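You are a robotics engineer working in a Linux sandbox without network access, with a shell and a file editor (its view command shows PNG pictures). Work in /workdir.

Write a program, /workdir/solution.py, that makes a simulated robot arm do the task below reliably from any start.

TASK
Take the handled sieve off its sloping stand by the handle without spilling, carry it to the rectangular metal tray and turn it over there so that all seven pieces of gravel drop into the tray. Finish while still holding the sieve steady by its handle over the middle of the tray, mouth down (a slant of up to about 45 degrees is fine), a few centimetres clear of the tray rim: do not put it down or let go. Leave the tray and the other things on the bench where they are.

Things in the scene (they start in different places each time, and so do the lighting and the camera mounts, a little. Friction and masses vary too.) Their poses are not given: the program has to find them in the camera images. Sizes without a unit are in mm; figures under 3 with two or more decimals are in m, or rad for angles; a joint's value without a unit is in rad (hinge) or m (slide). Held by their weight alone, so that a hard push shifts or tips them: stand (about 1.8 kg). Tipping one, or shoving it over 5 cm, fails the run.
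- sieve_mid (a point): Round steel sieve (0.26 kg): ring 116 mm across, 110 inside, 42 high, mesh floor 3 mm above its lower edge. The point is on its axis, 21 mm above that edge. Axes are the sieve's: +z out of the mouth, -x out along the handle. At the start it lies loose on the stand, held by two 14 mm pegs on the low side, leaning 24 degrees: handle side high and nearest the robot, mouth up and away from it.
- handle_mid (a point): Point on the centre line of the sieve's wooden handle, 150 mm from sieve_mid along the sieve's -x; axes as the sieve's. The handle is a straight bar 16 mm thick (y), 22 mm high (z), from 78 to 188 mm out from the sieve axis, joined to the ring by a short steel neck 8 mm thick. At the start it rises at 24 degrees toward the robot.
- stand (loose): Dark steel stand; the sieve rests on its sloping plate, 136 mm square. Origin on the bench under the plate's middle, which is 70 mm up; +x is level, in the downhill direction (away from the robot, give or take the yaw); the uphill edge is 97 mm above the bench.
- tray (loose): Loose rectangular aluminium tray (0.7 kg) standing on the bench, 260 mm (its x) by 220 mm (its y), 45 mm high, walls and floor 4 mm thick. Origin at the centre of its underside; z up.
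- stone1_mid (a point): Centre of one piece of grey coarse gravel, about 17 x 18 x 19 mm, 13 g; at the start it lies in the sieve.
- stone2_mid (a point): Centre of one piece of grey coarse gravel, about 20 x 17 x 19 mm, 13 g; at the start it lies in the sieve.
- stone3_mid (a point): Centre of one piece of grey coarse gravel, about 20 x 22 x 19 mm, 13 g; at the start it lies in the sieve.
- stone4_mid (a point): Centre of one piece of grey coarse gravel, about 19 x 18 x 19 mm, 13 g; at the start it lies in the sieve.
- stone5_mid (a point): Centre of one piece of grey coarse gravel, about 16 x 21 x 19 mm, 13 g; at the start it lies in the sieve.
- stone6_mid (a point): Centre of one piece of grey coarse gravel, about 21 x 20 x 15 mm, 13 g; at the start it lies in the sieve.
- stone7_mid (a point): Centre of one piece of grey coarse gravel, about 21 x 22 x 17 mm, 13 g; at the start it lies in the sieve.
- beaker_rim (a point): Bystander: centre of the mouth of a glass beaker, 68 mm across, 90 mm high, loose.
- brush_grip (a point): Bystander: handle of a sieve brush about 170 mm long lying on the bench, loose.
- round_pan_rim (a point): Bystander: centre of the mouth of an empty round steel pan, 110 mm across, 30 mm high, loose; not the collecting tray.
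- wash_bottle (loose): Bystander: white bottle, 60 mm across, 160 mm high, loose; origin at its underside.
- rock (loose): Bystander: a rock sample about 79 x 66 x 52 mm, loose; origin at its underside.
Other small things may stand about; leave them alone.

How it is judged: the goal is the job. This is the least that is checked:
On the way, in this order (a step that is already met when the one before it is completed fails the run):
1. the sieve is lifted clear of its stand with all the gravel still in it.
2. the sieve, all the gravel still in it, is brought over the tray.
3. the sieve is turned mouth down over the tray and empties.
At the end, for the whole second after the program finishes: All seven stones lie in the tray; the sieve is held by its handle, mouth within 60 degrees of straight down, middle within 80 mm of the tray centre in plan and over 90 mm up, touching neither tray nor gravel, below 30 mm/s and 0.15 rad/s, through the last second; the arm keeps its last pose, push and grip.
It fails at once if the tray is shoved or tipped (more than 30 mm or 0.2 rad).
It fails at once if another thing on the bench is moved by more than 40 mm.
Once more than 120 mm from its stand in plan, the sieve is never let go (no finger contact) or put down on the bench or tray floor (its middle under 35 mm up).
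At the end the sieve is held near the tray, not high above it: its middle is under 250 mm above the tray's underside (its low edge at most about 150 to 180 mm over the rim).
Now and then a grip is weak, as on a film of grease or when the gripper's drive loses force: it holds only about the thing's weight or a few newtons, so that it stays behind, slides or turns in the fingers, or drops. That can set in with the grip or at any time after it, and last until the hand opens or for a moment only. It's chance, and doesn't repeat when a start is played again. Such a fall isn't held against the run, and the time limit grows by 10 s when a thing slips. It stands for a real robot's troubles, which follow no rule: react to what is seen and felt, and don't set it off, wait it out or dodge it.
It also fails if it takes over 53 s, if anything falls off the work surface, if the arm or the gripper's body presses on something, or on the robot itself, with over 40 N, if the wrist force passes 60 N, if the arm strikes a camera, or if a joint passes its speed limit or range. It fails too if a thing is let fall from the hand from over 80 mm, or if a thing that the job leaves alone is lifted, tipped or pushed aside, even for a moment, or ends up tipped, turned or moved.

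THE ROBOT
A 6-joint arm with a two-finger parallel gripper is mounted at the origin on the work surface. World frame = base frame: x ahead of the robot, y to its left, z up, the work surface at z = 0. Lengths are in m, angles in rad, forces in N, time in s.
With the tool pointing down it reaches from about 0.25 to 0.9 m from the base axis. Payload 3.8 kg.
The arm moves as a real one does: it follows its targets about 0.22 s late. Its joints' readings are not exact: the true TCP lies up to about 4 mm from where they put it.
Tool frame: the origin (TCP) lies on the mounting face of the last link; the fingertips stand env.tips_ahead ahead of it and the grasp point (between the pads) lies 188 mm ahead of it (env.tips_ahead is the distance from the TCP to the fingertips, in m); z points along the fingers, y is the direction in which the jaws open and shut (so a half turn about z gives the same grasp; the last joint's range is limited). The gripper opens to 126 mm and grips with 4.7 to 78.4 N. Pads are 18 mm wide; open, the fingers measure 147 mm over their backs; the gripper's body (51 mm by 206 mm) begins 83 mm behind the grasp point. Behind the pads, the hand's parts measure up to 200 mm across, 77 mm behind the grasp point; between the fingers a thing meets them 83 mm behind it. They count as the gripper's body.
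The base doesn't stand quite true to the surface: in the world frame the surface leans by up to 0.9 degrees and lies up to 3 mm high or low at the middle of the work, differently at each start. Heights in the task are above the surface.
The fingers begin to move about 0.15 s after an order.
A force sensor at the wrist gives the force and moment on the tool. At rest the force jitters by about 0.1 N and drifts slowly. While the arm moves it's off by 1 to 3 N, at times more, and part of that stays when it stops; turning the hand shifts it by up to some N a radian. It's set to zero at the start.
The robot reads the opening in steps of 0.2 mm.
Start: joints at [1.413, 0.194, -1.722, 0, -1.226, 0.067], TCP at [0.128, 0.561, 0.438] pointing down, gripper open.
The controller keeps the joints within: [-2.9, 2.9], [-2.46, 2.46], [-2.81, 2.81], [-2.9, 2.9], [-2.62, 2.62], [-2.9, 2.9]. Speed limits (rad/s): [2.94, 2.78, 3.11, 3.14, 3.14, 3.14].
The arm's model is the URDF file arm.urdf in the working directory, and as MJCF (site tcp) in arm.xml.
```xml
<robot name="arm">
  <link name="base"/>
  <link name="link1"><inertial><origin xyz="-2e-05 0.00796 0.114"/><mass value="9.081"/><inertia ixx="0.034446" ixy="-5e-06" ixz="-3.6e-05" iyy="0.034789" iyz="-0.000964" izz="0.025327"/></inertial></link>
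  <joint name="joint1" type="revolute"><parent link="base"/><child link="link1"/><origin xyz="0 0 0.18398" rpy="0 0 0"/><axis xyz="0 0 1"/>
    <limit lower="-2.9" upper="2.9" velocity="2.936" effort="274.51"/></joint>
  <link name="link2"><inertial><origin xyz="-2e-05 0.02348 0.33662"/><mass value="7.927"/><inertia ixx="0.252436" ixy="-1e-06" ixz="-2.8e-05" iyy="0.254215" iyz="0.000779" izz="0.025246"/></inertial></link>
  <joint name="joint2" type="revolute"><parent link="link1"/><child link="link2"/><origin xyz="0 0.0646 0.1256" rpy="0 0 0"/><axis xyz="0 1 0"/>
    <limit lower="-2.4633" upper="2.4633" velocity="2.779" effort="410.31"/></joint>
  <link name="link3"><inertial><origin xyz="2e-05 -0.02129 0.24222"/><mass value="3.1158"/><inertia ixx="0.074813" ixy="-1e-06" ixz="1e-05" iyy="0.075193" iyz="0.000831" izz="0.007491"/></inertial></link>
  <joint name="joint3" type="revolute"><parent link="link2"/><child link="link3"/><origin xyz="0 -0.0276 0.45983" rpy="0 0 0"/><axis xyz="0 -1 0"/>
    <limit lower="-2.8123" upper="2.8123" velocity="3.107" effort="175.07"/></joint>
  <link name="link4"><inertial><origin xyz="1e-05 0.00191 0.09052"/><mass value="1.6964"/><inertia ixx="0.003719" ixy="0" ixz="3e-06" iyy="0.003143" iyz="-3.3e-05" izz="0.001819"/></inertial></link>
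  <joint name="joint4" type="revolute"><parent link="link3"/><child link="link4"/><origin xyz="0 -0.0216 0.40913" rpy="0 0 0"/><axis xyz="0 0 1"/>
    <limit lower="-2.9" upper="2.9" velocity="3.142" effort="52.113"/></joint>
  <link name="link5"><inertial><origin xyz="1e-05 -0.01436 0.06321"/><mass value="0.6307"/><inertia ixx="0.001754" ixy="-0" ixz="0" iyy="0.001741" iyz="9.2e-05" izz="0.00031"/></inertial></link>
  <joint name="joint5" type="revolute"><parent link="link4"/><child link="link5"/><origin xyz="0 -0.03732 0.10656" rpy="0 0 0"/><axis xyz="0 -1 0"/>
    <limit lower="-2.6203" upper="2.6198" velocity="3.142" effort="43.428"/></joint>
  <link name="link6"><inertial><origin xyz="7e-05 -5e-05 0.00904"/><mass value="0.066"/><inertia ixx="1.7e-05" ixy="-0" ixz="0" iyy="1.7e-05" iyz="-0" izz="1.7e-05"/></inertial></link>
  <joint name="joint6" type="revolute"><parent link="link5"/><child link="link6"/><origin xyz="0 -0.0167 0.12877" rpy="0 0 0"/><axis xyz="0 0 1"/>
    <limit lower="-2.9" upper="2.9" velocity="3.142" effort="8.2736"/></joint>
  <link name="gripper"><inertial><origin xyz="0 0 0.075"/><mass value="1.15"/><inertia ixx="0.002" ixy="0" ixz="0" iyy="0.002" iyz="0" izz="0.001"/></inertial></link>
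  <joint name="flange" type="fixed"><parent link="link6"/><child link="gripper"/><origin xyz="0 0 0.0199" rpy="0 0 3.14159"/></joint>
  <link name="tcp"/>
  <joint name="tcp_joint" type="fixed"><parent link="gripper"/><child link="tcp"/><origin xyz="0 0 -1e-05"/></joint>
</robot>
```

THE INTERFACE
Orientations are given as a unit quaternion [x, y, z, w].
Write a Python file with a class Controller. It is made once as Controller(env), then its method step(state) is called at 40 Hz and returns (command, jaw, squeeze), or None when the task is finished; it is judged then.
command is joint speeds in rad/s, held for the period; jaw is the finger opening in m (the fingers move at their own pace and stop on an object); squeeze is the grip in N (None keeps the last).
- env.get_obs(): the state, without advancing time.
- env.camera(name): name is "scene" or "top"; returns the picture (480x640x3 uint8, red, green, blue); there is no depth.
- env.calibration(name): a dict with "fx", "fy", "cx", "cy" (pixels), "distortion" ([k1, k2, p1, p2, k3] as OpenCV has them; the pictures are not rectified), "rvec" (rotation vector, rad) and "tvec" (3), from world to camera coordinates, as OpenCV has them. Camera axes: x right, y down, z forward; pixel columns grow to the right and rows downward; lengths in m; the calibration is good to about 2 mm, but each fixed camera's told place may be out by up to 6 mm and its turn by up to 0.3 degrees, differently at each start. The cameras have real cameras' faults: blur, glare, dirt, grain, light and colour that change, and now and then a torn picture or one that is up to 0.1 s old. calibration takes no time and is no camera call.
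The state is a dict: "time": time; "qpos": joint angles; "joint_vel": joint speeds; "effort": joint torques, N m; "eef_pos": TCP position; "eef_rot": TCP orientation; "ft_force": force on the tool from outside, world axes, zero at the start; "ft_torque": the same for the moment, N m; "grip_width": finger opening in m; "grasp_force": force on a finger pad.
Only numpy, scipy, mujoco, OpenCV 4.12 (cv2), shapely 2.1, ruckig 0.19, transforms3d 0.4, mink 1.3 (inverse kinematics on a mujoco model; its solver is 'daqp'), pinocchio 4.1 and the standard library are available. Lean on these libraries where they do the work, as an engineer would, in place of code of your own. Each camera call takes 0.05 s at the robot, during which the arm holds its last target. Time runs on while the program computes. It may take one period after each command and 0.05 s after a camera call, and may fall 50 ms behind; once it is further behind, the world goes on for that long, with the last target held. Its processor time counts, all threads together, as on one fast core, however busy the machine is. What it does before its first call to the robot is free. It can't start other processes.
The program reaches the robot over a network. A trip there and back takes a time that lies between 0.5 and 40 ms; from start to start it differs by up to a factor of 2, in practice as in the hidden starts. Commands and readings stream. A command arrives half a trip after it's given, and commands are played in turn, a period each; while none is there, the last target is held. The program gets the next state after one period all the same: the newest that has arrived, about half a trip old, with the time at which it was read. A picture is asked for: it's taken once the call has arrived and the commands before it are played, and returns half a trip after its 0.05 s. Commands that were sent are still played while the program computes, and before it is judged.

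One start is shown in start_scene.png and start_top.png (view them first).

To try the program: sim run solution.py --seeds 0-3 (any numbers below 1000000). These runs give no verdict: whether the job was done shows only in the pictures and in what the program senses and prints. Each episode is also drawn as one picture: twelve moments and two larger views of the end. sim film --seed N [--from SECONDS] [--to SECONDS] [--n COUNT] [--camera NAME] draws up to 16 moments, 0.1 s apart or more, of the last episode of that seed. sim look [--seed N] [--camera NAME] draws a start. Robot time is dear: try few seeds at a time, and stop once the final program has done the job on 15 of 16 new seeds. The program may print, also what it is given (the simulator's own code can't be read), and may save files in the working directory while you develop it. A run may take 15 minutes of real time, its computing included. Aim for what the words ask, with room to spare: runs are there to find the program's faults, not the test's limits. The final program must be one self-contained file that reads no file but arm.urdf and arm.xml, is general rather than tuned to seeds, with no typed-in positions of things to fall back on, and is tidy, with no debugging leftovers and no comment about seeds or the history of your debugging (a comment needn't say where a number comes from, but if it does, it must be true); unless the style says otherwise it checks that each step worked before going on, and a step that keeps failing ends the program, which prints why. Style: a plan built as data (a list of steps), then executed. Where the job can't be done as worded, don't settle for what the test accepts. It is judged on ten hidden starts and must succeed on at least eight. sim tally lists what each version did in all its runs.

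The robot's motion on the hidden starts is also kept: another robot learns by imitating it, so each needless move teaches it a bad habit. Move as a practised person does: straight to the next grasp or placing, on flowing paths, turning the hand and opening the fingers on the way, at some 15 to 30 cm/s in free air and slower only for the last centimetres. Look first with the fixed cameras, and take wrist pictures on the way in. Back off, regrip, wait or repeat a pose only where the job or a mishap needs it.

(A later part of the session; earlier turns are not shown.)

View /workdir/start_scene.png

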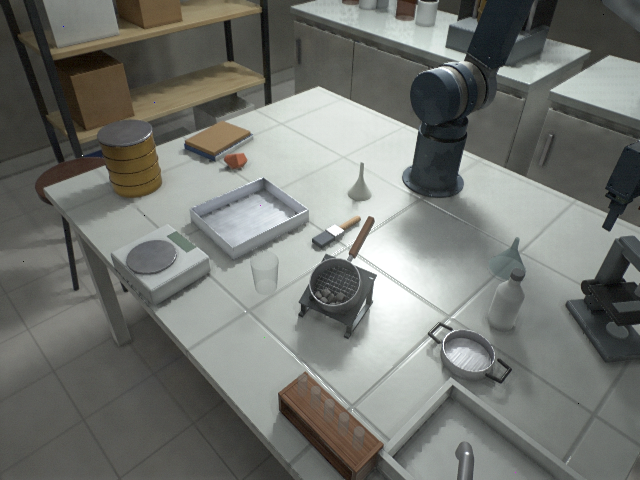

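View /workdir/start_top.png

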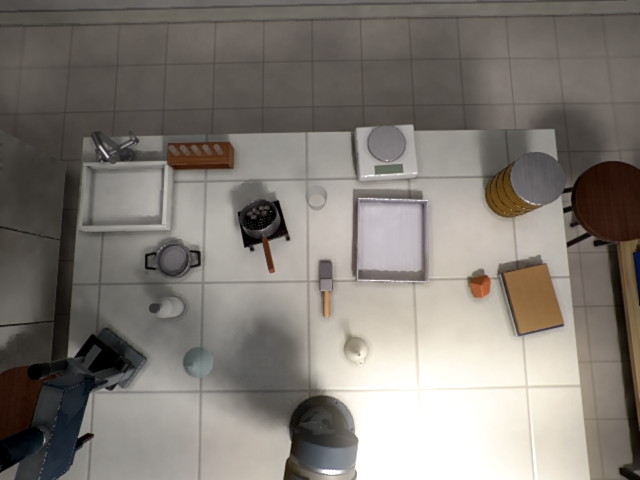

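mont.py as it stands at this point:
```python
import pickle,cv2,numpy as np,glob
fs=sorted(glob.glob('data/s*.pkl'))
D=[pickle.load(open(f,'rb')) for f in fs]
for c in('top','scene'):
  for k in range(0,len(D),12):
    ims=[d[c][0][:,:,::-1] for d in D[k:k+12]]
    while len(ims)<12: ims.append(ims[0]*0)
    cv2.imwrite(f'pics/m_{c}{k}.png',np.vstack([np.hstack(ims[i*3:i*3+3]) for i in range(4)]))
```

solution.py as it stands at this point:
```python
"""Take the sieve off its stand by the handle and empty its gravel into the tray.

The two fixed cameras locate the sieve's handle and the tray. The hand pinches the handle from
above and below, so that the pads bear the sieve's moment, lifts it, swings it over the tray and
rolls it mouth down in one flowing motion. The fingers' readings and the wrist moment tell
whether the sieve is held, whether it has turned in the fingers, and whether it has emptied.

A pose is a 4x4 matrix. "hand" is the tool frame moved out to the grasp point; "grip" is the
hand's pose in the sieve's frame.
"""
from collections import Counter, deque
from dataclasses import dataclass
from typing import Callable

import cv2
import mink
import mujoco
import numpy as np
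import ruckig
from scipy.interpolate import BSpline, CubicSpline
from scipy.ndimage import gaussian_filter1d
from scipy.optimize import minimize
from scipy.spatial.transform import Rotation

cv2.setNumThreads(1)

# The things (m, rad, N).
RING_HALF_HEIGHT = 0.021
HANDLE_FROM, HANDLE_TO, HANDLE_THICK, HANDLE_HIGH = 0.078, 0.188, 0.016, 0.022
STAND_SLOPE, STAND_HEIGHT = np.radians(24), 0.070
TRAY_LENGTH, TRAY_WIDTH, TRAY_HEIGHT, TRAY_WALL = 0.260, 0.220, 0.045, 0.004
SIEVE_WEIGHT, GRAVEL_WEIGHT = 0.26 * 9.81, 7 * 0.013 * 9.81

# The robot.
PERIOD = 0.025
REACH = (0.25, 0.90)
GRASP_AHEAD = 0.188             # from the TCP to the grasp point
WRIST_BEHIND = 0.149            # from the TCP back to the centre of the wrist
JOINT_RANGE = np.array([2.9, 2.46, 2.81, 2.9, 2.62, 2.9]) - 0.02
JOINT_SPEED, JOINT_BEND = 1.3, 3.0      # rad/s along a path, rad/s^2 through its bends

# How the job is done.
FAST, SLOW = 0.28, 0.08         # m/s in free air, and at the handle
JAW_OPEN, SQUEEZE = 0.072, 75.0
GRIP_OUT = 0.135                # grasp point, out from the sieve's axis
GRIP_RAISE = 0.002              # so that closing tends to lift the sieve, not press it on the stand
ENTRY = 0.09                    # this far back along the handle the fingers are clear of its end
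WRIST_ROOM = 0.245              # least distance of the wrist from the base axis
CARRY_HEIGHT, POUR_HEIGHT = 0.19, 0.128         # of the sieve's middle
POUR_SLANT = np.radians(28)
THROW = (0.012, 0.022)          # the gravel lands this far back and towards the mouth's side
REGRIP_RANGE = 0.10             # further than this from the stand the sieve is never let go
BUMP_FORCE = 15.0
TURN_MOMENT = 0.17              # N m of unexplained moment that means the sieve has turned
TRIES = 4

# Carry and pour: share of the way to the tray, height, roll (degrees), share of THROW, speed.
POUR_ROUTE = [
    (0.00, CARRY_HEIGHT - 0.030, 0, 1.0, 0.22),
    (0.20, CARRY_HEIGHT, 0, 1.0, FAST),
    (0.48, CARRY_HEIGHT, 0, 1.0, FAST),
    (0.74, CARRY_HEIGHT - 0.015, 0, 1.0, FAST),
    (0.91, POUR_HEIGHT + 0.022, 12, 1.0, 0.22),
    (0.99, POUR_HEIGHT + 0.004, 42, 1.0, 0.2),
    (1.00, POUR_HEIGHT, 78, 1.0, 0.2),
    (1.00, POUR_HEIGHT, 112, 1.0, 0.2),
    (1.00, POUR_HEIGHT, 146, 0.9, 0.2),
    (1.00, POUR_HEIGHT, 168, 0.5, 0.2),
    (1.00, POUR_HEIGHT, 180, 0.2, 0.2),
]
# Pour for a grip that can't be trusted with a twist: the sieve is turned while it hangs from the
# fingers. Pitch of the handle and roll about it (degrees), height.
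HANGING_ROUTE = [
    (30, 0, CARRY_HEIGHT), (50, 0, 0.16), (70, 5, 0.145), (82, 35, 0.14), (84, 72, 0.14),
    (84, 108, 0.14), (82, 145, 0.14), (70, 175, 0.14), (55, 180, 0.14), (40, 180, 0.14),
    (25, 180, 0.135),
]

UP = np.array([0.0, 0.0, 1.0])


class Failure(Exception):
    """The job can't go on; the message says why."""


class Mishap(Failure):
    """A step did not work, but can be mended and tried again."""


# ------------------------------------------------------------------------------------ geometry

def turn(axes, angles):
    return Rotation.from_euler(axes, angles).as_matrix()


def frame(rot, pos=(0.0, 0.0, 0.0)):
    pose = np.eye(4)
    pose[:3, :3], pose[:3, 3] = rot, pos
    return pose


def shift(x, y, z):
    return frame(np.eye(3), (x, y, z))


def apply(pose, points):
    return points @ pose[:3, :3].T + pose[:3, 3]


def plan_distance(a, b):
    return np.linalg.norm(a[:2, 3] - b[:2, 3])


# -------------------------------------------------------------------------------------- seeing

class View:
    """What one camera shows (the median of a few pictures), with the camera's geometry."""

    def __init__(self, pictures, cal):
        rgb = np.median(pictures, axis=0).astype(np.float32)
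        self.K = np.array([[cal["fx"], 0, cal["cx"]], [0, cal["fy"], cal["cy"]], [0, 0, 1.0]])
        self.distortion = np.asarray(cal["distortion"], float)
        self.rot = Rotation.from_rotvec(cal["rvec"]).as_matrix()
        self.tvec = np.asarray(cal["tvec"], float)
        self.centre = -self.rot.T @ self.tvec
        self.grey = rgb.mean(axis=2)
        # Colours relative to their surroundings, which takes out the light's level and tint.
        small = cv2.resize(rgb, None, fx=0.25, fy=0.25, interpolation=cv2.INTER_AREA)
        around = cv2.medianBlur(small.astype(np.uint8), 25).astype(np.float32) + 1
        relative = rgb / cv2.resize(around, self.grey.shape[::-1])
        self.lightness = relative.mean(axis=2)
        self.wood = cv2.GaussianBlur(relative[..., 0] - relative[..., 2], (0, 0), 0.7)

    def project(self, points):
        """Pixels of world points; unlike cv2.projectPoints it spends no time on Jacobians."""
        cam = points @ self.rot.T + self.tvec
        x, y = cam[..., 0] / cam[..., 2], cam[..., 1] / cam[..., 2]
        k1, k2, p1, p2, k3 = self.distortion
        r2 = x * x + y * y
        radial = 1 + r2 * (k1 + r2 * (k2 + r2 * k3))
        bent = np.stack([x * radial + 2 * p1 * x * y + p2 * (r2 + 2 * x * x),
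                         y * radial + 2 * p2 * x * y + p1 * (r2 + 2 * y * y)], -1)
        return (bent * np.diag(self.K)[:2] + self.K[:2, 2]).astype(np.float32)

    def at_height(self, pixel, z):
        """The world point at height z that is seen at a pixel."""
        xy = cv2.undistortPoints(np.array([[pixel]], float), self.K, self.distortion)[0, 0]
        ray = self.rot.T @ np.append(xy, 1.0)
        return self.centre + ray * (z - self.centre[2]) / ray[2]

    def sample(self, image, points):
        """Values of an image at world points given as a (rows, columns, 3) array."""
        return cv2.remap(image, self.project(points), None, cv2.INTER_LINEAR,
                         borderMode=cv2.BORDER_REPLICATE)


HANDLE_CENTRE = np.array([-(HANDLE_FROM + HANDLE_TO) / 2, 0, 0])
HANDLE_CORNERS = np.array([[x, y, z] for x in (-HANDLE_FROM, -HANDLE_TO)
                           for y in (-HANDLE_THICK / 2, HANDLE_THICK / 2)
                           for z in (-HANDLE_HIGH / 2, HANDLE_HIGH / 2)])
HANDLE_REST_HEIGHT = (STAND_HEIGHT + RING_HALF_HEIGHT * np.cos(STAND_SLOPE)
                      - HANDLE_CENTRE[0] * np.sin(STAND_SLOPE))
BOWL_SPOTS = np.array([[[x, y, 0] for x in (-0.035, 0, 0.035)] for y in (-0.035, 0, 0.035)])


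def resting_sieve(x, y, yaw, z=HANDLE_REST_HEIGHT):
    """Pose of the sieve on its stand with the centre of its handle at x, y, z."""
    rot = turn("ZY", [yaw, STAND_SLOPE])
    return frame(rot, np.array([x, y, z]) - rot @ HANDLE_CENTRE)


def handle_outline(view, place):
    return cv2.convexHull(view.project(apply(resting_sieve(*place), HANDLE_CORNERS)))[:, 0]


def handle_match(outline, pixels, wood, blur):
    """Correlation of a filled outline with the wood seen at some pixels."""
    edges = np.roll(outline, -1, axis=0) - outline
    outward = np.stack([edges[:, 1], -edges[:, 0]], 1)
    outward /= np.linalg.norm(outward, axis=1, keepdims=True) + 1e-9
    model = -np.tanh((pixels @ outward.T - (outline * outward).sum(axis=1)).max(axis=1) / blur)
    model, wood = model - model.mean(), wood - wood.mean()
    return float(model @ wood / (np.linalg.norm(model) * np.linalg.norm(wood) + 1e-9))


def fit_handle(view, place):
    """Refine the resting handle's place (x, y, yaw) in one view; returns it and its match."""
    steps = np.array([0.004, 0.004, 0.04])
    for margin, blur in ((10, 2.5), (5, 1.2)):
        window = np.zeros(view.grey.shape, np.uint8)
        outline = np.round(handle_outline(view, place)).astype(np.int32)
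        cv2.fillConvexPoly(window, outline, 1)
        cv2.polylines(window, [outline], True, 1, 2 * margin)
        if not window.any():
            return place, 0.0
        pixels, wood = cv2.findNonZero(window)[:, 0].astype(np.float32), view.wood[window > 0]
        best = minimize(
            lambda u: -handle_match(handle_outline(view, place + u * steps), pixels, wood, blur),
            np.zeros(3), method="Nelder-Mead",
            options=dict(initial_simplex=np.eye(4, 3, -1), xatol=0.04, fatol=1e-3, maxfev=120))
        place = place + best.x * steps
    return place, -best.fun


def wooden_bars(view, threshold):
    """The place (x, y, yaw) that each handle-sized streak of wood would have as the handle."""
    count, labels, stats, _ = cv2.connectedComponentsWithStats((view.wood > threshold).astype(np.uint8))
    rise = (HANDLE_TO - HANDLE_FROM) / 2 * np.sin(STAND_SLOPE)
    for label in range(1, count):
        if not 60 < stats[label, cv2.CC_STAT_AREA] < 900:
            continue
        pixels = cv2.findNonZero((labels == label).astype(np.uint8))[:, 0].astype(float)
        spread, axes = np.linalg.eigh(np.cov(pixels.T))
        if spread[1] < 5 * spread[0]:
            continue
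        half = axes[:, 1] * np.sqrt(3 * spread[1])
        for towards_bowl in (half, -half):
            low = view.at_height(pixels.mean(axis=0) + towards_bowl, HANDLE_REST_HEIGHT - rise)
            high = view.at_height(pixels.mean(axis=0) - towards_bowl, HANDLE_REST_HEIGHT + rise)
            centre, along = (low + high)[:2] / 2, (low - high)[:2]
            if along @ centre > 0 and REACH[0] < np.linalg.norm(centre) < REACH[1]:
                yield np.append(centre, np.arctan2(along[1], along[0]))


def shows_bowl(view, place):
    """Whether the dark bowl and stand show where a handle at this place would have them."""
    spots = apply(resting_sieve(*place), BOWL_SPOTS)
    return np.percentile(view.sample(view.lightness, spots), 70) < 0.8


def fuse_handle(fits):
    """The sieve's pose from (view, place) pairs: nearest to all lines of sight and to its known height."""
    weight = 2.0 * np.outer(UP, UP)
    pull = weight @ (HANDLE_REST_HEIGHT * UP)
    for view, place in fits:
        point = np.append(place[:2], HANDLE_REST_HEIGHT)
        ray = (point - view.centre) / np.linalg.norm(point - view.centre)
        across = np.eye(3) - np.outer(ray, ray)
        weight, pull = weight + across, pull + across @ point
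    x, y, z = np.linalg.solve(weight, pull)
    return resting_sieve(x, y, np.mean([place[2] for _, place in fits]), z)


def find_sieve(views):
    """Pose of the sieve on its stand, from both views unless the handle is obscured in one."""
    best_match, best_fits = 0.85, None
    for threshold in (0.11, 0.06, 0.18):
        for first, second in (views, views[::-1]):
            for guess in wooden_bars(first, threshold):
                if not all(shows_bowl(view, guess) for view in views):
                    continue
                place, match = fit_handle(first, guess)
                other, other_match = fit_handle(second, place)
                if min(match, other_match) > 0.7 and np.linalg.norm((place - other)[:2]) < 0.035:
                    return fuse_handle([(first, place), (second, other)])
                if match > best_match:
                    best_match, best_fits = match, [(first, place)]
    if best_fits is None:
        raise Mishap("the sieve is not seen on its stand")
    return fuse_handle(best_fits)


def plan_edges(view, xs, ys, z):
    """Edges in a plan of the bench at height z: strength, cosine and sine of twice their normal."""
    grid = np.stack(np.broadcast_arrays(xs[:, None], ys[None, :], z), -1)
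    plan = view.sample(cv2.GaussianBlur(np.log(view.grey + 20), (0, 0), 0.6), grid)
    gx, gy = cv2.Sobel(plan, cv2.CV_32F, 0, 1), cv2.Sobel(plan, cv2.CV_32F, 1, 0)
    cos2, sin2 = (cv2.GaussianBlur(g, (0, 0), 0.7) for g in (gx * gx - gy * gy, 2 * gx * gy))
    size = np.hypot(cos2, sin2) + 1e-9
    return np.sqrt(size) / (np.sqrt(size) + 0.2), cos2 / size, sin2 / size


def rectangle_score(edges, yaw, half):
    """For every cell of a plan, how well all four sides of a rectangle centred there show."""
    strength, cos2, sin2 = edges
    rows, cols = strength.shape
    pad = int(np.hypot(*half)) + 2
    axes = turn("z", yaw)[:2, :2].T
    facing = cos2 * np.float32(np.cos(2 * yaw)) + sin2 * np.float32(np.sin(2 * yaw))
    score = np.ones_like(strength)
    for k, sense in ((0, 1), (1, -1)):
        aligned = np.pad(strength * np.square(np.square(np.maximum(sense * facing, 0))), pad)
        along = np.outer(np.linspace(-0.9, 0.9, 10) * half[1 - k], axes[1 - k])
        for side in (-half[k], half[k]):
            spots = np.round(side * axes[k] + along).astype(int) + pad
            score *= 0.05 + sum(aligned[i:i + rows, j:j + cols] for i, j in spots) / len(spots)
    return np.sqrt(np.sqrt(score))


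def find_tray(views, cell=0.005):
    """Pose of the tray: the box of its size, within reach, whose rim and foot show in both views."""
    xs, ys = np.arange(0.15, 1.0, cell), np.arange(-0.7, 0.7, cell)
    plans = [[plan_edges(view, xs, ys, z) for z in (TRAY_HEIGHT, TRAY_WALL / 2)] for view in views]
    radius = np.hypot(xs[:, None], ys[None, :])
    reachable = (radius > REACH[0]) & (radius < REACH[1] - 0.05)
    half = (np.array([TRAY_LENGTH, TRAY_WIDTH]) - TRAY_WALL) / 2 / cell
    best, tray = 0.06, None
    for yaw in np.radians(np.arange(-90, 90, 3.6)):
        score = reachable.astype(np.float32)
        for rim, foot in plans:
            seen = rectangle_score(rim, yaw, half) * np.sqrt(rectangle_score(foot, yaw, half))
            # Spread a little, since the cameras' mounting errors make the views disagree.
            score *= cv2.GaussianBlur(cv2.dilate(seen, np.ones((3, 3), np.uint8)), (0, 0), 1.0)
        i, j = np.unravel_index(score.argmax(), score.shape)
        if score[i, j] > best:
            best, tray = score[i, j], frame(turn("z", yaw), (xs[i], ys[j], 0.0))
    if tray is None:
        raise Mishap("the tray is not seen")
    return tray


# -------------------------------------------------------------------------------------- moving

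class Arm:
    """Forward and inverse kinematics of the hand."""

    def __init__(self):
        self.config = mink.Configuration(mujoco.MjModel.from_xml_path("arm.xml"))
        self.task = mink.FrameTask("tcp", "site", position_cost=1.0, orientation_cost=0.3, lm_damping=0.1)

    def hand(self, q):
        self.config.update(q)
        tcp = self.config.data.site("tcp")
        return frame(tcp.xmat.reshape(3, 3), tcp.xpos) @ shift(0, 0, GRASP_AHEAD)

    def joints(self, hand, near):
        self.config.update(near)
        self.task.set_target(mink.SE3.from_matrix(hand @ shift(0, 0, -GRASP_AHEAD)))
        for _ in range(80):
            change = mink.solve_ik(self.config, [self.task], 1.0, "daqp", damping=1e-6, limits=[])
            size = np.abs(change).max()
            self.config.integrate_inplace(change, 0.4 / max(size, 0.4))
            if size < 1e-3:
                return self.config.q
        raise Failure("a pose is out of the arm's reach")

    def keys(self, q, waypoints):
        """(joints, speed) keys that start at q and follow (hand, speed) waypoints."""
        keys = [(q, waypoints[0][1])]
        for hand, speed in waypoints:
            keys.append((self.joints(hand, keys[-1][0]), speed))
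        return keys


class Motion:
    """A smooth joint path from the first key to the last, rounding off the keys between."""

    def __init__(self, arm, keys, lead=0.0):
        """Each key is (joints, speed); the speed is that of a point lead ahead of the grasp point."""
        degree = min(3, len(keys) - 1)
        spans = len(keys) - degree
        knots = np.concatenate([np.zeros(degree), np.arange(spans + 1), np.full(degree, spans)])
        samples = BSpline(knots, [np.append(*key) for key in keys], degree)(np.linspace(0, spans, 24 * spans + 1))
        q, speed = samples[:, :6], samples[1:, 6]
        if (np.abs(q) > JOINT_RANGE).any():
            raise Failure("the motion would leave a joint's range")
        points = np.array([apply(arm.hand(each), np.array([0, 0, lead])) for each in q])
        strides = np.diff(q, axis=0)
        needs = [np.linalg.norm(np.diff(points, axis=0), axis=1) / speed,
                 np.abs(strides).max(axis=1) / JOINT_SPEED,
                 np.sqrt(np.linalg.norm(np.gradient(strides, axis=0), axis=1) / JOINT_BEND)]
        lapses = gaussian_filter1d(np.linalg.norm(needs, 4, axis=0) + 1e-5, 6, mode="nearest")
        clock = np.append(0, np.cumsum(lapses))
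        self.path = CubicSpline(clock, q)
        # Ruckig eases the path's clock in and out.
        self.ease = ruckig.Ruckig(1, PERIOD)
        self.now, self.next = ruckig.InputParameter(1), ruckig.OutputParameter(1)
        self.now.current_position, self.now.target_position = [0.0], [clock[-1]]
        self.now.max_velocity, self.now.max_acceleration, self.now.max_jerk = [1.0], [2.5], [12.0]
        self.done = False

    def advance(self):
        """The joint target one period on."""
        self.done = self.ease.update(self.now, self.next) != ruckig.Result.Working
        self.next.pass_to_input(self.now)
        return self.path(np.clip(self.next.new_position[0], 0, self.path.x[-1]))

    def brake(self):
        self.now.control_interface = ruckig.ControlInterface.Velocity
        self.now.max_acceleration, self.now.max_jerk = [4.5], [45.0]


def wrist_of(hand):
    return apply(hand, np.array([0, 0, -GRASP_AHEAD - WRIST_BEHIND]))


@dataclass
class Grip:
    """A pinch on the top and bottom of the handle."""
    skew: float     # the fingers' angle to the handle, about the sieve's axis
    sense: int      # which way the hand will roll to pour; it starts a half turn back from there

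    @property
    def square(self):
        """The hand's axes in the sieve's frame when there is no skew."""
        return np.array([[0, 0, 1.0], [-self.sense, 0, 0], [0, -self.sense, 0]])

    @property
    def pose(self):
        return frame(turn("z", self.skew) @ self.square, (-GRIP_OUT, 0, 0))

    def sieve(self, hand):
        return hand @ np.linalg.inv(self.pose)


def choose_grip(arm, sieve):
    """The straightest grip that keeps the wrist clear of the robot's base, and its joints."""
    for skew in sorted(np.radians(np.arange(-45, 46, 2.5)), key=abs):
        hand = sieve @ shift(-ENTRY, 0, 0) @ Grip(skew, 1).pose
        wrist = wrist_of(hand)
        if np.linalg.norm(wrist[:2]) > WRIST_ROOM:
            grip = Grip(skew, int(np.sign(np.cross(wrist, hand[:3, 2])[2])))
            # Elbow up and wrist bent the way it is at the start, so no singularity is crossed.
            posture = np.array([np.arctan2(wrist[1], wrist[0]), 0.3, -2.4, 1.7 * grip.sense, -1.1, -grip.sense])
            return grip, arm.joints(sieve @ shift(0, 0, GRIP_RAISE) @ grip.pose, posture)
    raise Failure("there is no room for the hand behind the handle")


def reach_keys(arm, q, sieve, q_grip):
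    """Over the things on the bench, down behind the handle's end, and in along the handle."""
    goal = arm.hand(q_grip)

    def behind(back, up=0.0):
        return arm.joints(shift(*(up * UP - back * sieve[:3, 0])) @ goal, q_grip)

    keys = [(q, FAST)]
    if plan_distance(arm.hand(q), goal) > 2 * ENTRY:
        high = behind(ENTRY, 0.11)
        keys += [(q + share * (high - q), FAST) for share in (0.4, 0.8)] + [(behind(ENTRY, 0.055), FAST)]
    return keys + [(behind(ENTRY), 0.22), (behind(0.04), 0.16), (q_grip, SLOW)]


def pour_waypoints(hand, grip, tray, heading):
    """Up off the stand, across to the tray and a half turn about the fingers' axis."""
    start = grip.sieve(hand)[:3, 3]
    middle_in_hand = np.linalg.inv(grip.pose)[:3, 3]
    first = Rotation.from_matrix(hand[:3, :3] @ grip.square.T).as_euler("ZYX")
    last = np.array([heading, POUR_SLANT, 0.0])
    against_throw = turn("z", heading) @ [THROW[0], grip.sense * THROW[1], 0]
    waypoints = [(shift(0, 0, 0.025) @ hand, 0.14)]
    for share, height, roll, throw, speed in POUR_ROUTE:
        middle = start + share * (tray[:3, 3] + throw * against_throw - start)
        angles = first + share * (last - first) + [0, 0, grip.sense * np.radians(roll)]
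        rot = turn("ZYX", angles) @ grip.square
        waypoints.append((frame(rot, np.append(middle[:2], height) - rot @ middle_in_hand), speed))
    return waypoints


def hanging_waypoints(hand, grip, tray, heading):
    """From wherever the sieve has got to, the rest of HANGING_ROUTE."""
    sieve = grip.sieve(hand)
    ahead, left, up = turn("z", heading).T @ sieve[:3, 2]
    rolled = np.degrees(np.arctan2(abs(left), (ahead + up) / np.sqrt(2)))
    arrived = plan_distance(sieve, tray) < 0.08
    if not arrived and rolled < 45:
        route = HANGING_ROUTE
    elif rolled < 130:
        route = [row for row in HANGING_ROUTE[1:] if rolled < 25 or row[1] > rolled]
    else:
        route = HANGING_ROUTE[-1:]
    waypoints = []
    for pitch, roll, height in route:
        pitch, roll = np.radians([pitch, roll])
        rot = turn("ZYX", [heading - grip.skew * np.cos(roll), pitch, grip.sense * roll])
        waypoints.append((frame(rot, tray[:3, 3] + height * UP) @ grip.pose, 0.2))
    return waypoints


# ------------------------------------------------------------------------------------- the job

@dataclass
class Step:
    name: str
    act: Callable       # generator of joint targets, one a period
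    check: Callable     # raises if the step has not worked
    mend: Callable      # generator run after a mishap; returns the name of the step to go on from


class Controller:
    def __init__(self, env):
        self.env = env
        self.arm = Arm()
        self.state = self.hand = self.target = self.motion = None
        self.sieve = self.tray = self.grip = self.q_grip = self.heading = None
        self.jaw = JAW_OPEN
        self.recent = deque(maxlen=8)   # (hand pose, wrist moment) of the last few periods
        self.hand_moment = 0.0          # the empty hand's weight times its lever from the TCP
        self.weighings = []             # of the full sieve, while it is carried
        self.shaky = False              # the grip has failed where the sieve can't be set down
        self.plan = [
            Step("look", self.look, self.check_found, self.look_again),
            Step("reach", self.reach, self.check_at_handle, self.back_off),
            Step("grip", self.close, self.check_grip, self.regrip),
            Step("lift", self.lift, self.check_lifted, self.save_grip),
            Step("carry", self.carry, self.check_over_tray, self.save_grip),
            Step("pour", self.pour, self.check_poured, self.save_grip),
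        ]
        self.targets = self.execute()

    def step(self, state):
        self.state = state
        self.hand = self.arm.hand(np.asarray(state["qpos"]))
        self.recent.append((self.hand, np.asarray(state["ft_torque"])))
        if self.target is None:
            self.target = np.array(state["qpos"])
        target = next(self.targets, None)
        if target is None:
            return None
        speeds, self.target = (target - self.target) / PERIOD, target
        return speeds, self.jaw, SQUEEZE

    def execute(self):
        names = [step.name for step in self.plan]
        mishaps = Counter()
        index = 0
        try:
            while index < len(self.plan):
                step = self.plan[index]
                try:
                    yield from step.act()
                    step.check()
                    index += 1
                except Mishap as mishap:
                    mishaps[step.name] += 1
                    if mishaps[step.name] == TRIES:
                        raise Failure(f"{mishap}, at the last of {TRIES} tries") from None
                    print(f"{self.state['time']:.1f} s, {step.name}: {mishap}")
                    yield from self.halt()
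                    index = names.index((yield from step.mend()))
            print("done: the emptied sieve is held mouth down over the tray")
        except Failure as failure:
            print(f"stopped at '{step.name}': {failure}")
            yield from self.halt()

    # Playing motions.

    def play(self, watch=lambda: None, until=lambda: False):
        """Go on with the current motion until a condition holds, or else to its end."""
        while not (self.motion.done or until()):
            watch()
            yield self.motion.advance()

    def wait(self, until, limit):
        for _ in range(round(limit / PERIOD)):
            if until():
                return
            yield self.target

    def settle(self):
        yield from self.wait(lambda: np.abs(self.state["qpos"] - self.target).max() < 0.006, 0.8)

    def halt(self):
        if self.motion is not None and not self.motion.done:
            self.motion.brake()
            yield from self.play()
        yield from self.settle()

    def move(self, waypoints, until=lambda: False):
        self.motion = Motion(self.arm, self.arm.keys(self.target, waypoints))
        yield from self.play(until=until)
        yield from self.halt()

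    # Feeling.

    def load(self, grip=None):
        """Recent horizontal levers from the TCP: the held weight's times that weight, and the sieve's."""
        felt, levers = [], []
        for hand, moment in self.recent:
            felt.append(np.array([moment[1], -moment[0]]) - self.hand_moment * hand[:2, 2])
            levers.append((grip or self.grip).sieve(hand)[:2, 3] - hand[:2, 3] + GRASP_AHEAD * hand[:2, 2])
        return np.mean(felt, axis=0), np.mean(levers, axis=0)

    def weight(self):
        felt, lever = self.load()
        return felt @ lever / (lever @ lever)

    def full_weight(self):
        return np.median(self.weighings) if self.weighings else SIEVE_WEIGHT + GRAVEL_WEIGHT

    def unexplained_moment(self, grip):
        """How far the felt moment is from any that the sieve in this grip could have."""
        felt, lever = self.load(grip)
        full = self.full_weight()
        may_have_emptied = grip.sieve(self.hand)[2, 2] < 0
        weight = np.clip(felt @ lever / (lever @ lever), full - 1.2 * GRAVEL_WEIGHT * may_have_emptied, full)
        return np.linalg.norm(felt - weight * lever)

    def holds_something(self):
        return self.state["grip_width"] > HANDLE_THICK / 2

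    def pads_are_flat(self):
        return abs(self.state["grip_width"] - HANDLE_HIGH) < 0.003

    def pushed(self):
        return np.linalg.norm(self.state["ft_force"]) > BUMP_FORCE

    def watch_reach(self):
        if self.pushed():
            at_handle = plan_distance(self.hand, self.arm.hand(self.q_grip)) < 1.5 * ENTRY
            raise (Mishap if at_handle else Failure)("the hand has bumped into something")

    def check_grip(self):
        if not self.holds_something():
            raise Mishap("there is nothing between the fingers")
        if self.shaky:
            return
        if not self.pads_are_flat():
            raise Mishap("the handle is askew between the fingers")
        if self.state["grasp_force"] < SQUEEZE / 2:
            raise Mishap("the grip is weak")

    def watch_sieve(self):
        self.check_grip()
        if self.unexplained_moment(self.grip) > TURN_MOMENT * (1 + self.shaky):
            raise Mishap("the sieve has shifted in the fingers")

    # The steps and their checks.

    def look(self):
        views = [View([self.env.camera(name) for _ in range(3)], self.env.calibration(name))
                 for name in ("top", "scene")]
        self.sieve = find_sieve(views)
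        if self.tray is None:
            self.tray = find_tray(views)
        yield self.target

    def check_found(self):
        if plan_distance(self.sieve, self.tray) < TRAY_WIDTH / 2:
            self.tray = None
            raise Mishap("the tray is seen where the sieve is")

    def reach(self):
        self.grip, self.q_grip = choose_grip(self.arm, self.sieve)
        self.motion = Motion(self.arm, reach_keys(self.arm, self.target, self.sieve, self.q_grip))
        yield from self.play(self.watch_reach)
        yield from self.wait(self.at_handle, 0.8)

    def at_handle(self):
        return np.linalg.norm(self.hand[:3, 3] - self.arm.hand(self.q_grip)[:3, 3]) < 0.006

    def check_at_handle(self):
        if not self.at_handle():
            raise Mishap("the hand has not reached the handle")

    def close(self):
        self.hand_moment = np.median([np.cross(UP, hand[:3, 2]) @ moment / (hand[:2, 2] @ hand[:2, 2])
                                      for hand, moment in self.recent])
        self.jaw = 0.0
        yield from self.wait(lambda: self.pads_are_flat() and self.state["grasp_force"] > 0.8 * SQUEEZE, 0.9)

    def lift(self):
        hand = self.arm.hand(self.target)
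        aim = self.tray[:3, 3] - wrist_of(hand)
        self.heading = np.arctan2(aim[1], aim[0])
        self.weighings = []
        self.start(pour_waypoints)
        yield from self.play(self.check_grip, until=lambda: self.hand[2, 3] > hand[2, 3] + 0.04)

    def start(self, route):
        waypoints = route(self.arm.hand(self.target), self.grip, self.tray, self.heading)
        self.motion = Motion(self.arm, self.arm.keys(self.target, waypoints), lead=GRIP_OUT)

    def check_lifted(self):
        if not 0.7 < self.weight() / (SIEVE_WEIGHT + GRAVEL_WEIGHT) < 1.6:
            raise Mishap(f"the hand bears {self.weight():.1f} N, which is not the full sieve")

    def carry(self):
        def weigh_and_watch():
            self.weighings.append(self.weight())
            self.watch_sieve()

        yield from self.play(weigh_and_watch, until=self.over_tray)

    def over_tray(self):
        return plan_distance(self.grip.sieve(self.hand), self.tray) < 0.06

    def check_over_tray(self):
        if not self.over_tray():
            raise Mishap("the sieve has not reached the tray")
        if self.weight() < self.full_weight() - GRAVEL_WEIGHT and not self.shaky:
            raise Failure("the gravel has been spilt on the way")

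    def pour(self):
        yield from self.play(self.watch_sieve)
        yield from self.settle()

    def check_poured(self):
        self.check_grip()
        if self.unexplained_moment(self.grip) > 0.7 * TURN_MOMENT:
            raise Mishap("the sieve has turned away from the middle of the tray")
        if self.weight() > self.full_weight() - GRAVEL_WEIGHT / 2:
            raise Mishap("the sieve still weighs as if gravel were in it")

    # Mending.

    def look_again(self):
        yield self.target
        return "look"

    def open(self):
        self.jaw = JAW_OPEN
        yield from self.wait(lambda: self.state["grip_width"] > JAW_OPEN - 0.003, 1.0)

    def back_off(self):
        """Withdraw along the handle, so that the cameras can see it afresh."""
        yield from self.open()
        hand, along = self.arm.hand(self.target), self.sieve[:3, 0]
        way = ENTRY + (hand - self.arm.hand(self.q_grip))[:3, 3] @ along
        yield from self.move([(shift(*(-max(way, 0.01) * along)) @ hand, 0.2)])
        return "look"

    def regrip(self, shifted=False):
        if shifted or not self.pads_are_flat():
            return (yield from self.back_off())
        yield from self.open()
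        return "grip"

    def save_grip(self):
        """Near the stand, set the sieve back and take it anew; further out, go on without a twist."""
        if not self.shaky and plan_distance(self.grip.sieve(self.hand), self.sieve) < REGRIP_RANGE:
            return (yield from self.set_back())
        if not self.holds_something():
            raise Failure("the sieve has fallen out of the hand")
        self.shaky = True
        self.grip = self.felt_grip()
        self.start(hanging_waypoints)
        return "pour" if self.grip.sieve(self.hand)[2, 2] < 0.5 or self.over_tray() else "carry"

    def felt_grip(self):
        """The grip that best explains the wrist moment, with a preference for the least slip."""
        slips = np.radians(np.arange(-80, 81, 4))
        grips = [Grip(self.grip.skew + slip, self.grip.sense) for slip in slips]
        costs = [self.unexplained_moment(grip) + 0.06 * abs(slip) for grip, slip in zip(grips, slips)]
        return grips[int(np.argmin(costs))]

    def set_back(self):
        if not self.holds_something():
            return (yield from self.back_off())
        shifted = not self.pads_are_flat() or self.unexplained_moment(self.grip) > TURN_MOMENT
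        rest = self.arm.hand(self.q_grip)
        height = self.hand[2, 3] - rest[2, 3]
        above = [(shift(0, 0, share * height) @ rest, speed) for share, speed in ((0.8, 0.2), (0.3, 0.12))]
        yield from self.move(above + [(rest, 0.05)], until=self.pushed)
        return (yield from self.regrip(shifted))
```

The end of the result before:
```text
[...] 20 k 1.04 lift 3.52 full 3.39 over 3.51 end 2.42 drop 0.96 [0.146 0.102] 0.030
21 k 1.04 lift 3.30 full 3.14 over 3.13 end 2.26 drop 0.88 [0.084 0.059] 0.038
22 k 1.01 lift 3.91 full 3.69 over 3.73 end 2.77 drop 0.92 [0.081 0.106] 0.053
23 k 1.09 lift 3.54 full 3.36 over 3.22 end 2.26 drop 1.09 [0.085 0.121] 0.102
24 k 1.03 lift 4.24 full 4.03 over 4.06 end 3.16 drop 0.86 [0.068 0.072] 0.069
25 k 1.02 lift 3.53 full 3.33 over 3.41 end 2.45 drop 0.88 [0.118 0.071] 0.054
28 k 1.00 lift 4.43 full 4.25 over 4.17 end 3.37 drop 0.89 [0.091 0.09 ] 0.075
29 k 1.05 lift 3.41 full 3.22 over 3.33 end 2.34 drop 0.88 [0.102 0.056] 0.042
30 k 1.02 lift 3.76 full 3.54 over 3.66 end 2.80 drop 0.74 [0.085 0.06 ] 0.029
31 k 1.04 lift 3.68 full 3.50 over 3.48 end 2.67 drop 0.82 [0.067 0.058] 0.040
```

```bash
cd /workdir; python - <<'E'
s=open('solution.py').read()
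s=s.replace("TURN_MOMENT = 0.17 ","TURN_MOMENT = 0.24 ")
s=s.replace('''            self.weighings.append(self.weight())
''','''            if not self.shaky:
                self.weighings.append(self.weight())
''')
open('solution.py','w').write(s)
E
cat > k2.py <<'E'
from solution import *
import pickle,glob
np.set_printoptions(precision=2,suppress=True,linewidth=200)
A=Arm();q0=np.array([1.413, 0.194, -1.722, 0, -1.226, 0.067]);rng=np.random.default_rng(0)
def box(x,y,z0,z1,n=7): return np.array([[a,b,c] for a in np.linspace(-x,x,3) for b in np.linspace(-y,y,n) for c in np.linspace(z0,z1,n)])
body=np.vstack([box(.026,.103,-.18,-.077,7),box(.04,.04,-.38,-.175,5),box(.012,.046,-.08,.011,3)])
def cyl(p,c,r,h): return np.hypot(np.maximum(np.hypot(*(p[:,:2]-c).T)-r,0),np.maximum(p[:,2]-h,0)).min()
obs={'bottle':((.37,.45),.035,.165),'gfun':((.2,.38),.02,.12),'wfun':((.23,-.11),.015,.125),'micro':((.25,.68),.07,.33),'base':((0,0),.1,.4),'beaker':((.72,0),.04,.09)}
ring=np.array([[.058*np.cos(a),.058*np.sin(a),z] for a in np.arange(0,6.28,.5) for z in(-.021,.021)])
def play(m):
    q=[]
    while not m.done:q.append(m.advance())
    return np.array(q)
res={}
def rec(n,Q,g=None,T=None):
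    H=[A.hand(q) for q in Q[::3]];pts=np.vstack([apply(h,body) for h in H]);r=res.setdefault(n,[])
    rz=1
    if g: rp=np.vstack([apply(g.sieve(h),ring) for h in H]);pts=np.vstack([pts,rp]);rz=rp[np.linalg.norm(rp[:,:2]-T[:2,3],axis=1)<.2,2].min()
    r.append([cyl(pts,*o)*1e3 for o in obs.values()]+[rz*1e3]+list(-np.abs(Q).max(0))+[-len(Q)/40,-np.abs(Q[:,4]).min()*-1])
fails=Counter()
for i in range(160):
    sg=rng.choice([-1,1]);yaw=np.radians(rng.uniform(-19,19));c=np.array([rng.uniform(.565,.655),sg*rng.uniform(.19,.275)])
    S=resting_sieve(*(c-.1215*np.array([np.cos(yaw),np.sin(yaw)])),yaw);T=shift(rng.uniform(.555,.655),-sg*rng.uniform(.19,.275),0)
    g,qg=choose_grip(A,S);rec('reach',play(Motion(A,reach_keys(A,q0,S,qg))))
    h=A.hand(qg);aim=T[:3,3]-wrist_of(h);hd=np.arctan2(aim[1],aim[0])
    Q=play(Motion(A,A.keys(qg,pour_waypoints(h,g,T,hd)),GRIP_OUT));rec('pour',Q,g,T)
    k=rng.integers(50,len(Q));slip=rng.choice([0,0,.5,1.0])*g.sense*(k>110)
    try:
        g2=Grip(g.skew+slip,g.sense);Q2=play(Motion(A,A.keys(Q[k],hanging_waypoints(A.hand(Q[k]),g2,T,hd)),GRIP_OUT));rec('hang%d'%(slip!=0),Q2,g2,T)
    except Failure as e: print(e,k,np.degrees([g.skew,slip]),Q[k])
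print(list(obs),'ringz, -qmax, -T, min|q5|')
for n,r in res.items():print(n,len(r),np.min(r,0))
E
OMP_NUM_THREADS=1 python k2.py
cat > stress.py <<'E'
import pickle,glob,time,numpy as np
from solution import *
rng=np.random.default_rng(1);old=pickle.load(open('poses.pkl','rb'));E=[]
yy,xx=np.mgrid[:480,:640]
for f in sorted(glob.glob('data/s*.pkl')):
  d=pickle.load(open(f,'rb'));S0,T0=old[f[-7:-4]]
  for r in range(6):
    V=[]
    for c in('top','scene'):
        v=View(d[c][:1],d[c+'_cal']);gain=rng.uniform(.5,1.35)*rng.uniform(.92,1.08,3);u=v.project(apply(S0,HANDLE_CENTRE) if r%2 else T0[:3,3])+rng.normal(0,15,2)
        a=(rng.uniform(0,.75)*np.exp(-((xx-u[0])**2+(yy-u[1])**2)/2/rng.uniform(15,45)**2))[...,None];col=rng.uniform(60,250);sg=rng.uniform(0,8);bl=rng.uniform(.2,1.1)
        V.append(View([np.clip(cv2.GaussianBlur(p*gain,(0,0),bl)*(1-a)+a*col+rng.normal(0,sg,p.shape),0,255).astype(np.uint8) for p in d[c]],d[c+'_cal']))
    try:
        S=find_sieve(V);T=find_tray(V);e=apply(np.linalg.inv(S0),apply(S,HANDLE_CENTRE))-HANDLE_CENTRE
        e=np.append(e,plan_distance(T,T0))*1e3;E.append(np.abs(e))
        if abs(e[1])>3 or abs(e[0])>8 or e[3]>15:print(f,r,e.round(1))
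    except Failure as x:print(f,r,x)
print(len(E),np.max(E,0),np.percentile(E,90,0))
E
OMP_NUM_THREADS=1 python stress.py
```

```text
the motion would leave a joint's range 146 [  0.   -28.65] [-0.09  0.08 -2.52 -2.07 -0.74 -0.76]
the motion would leave a joint's range 108 [-7.5 -0. ] [ 0.12 -0.01 -2.57 -1.89 -0.79  0.34]
the motion would leave a joint's range 55 [-10.  -0.] [ 0.73 -0.22 -2.69 -1.69 -0.9   0.76]
the motion would leave a joint's range 61 [0. 0.] [-0.72 -0.13 -2.39  1.43 -1.01 -0.57]
the motion would leave a joint's range 103 [-5. -0.] [ 0.15 -0.09 -2.64 -1.82 -0.83  0.5 ]
the motion would leave a joint's range 97 [ 0. -0.] [ 0.11  0.04 -2.51 -1.83 -0.82  0.63]
the motion would leave a joint's range 103 [ 0. -0.] [ 0.19  0.01 -2.56 -1.73 -0.89  0.55]
the motion would leave a joint's range 71 [-20.  -0.] [ 0.44 -0.21 -2.69 -1.71 -0.88  0.75]
the motion would leave a joint's range 92 [ 0. -0.] [ 0.39 -0.17 -2.67 -1.63 -0.92  0.76]
the motion would leave a joint's range 60 [0. 0.] [-0.8  -0.12 -2.39  1.36 -1.1  -0.59]
the motion would leave a joint's range 138 [ 0. -0.] [ 0.14  0.02 -2.6  -1.8  -0.87 -0.56]
the motion would leave a joint's range 53 [-5. -0.] [ 0.53 -0.16 -2.64 -1.89 -0.78  0.84]
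the motion would leave a joint's range 71 [ 0. -0.] [ 0.34 -0.11 -2.6  -1.82 -0.79  0.84]
the motion would leave a joint's range 127 [7.5 0. ] [-0.17 -0.01 -2.38  1.51 -0.91  0.46]
the motion would leave a joint's range 71 [-12.5  -0. ] [ 0.38 -0.21 -2.68 -1.75 -0.84  0.77]
the motion would leave a joint's range 63 [0. 0.] [-0.75 -0.16 -2.42  1.42 -1.01 -0.56]
the motion would leave a joint's range 124 [-17.5  -0. ] [-0.02 -0.12 -2.64 -1.85 -0.77 -0.13]
the motion would leave a joint's range 69 [22.5  0. ] [-0.64 -0.24 -2.5   1.46 -0.97 -0.48]
the motion would leave a joint's range 64 [0. 0.] [-0.77 -0.19 -2.44  1.43 -1.   -0.55]
the motion would leave a joint's range 97 [ 0. -0.] [ 0.32 -0.13 -2.65 -1.65 -0.92  0.72]
the motion would leave a joint's range 79 [ 0. -0.] [ 0.34 -0.06 -2.55 -1.68 -0.9   0.81]
the motion would leave a joint's range 161 [ 0.   28.65] [-0.2   0.15 -2.24  1.44 -1.    1.35]
the motion would leave a joint's range 71 [ 0. -0.] [ 0.55 -0.14 -2.61 -1.69 -0.89  0.82]
the motion would leave a joint's range 91 [-20.  -0.] [ 0.15 -0.15 -2.67 -1.81 -0.81  0.56]
the motion would leave a joint's range 95 [2.5 0. ] [-0.34 -0.17 -2.47  1.48 -0.92 -0.45]
the motion would leave a joint's range 98 [ 0. -0.] [ 0.35 -0.03 -2.58 -1.64 -0.93  0.66]
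the motion would leave a joint's range 75 [0. 0.] [-0.55  0.01 -2.28  1.4  -1.02 -0.57]
the motion would leave a joint's range 99 [20.  0.] [-0.18 -0.13 -2.45  1.54 -0.86 -0.33]
the motion would leave a joint's range 55 [7.5 0. ] [-0.76 -0.23 -2.48  1.46 -0.97 -0.51]
the motion would leave a joint's range 84 [-2.5 -0. ] [ 0.28 -0.21 -2.68 -1.84 -0.77  0.8 ]
the motion would leave a joint's range 72 [0. 0.] [-0.54 -0.18 -2.44  1.46 -0.94 -0.54]
the motion would leave a joint's range 60 [30.  0.] [-0.56 -0.16 -2.45  1.56 -0.92 -0.5 ]
the motion would leave a joint's range 96 [5. 0.] [-0.29 -0.11 -2.43  1.56 -0.84 -0.44]
the motion would leave a joint's range 102 [5. 0.] [-0.2  -0.1  -2.44  1.55 -0.87 -0.23]
the motion would leave a joint's range 74 [0. 0.] [-0.58 -0.02 -2.31  1.38 -1.06 -0.59]
the motion would leave a joint's range 50 [10.  0.] [-0.69 -0.13 -2.41  1.57 -0.86 -0.53]
the motion would leave a joint's range 76 [-2.5 -0. ] [ 0.32 -0.2  -2.66 -1.82 -0.78  0.81]
the motion would leave a joint's range 105 [12.5  0. ] [-0.23 -0.05 -2.39  1.57 -0.84 -0.19]
the motion would leave a joint's range 137 [-30.  -0.] [-0.16  0.03 -2.44 -1.99 -0.65 -0.44]
the motion would leave a joint's range 109 [12.5  0. ] [-0.24 -0.04 -2.39  1.55 -0.86  0.  ]
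the motion would leave a joint's range 122 [-25.  -0.] [-0.01 -0.07 -2.56 -1.91 -0.72 -0.29]
the motion would leave a joint's range 155 [0. 0.] [-0.33  0.09 -2.32  1.43 -1.02  1.53]
the motion would leave a joint's range 138 [ 0. -0.] [ 0.    0.05 -2.56 -1.99 -0.78 -0.48]
the motion would leave a joint's range 147 [  0.   -28.65] [ 0.08  0.09 -2.52 -1.78 -0.88 -0.62]
the motion would leave a joint's range 85 [0. 0.] [-0.51 -0.   -2.32  1.32 -1.13 -0.56]
the motion would leave a joint's range 147 [ 0. -0.] [ 0.14  0.14 -2.46 -1.75 -0.89 -0.95]
the motion would leave a joint's range 94 [-12.5  -0. ] [ 0.03 -0.15 -2.67 -1.92 -0.74  0.67]
the motion would leave a joint's range 94 [ 0. -0.] [ 0.17  0.03 -2.51 -1.81 -0.82  0.74]
the motion would leave a joint's range 87 [ 0. -0.] [ 0.38 -0.03 -2.56 -1.61 -0.95  0.73]
the motion would leave a joint's range 92 [0. 0.] [-0.46 -0.01 -2.33  1.4  -1.03 -0.5 ]
the motion would leave a joint's range 118 [0. 0.] [-0.31 -0.05 -2.44  1.49 -0.96  0.16]
the motion would leave a joint's range 81 [12.5  0. ] [-0.34 -0.15 -2.44  1.57 -0.82 -0.49]
the motion would leave a joint's range 89 [0. 0.] [-0.47  0.   -2.31  1.38 -1.06 -0.55]
the motion would leave a joint's range 107 [ 0. -0.] [ 0.22  0.06 -2.52 -1.64 -0.94  0.46]
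the motion would leave a joint's range 94 [15.  0.] [-0.34 -0.13 -2.44  1.5  -0.9  -0.35]
the motion would leave a joint's range 162 [20.  0.] [-0.13  0.12 -2.2   1.57 -0.81  1.68]
the motion would leave a joint's range 80 [0. 0.] [-0.52 -0.1  -2.39  1.37 -1.06 -0.57]
the motion would leave a joint's range 153 [0. 0.] [-0.34  0.11 -2.3   1.38 -1.06  1.32]
the motion would leave a joint's range 100 [30.  0.] [-0.13 -0.06 -2.38  1.66 -0.74 -0.13]
the motion would leave a joint's range 113 [0. 0.] [-0.43  0.09 -2.3   1.31 -1.13  0.04]
the motion would leave a joint's range 149 [10.  0.] [-0.26 -0.01 -2.36  1.51 -0.91  1.26]
the motion would leave a joint's range 126 [22.5  0. ] [-0.05  0.   -2.3   1.63 -0.73  0.5 ]
the motion would leave a joint's range 69 [0. 0.] [-0.75 -0.06 -2.34  1.36 -1.1  -0.6 ]
the motion would leave a joint's range 87 [-2.5 -0. ] [ 0.19 -0.08 -2.59 -1.88 -0.76  0.8 ]
the motion would leave a joint's range 127 [ 0. -0.] [ 0.08  0.1  -2.51 -1.85 -0.84 -0.23]
the motion would leave a joint's range 134 [0. 0.] [-0.09  0.09 -2.31  1.72 -0.76  0.75]
the motion would leave a joint's range 70 [-17.5  -0. ] [ 0.37 -0.2  -2.67 -1.79 -0.82  0.77]
the motion would leave a joint's range 64 [10.  0.] [-0.68 -0.18 -2.45  1.51 -0.91 -0.51]
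the motion would leave a joint's range 98 [-5. -0.] [ 0.29 -0.16 -2.7  -1.69 -0.89  0.54]
data/s000.pkl 1 the sieve is not seen on its stand
data/s000.pkl 3 the sieve is not seen on its stand
data/s002.pkl 3 the sieve is not seen on its stand
data/s002.pkl 5 the sieve is not seen on its stand
data/s003.pkl 3 [-1.4 -0.3 -0.7 15. ]
data/s011.pkl 5 the sieve is not seen on its stand
data/s012.pkl 3 the sieve is not seen on its stand
data/s015.pkl 0 [ 0. -0.  0. 15.]
data/s015.pkl 1 [-0.1  0.   0.4 15. ]
data/s015.pkl 2 [ 0. -0.  0. 15.]
data/s016.pkl 5 the sieve is not seen on its stand
113 [ 2.60236404  0.86691915  1.56940118 15.        ] [0.79404855 0.35186411 0.40356437 7.07106781]
Traceback (most recent call last):
  File "/workdir/k2.py", line 26, in <module>
    Q=play(Motion(A,A.keys(qg,pour_waypoints(h,g,T,hd)),GRIP_OUT));rec('pour',Q,g,T)
           ~~~~~~^^^^^^^^^^^^^^^^^^^^^^^^^^^^^^^^^^^^^^^^^^^^^^^^
  File "/workdir/solution.py", line 356, in __init__
    raise Failure("the motion would leave a joint's range")
solution.Failure: the motion would leave a joint's range
```

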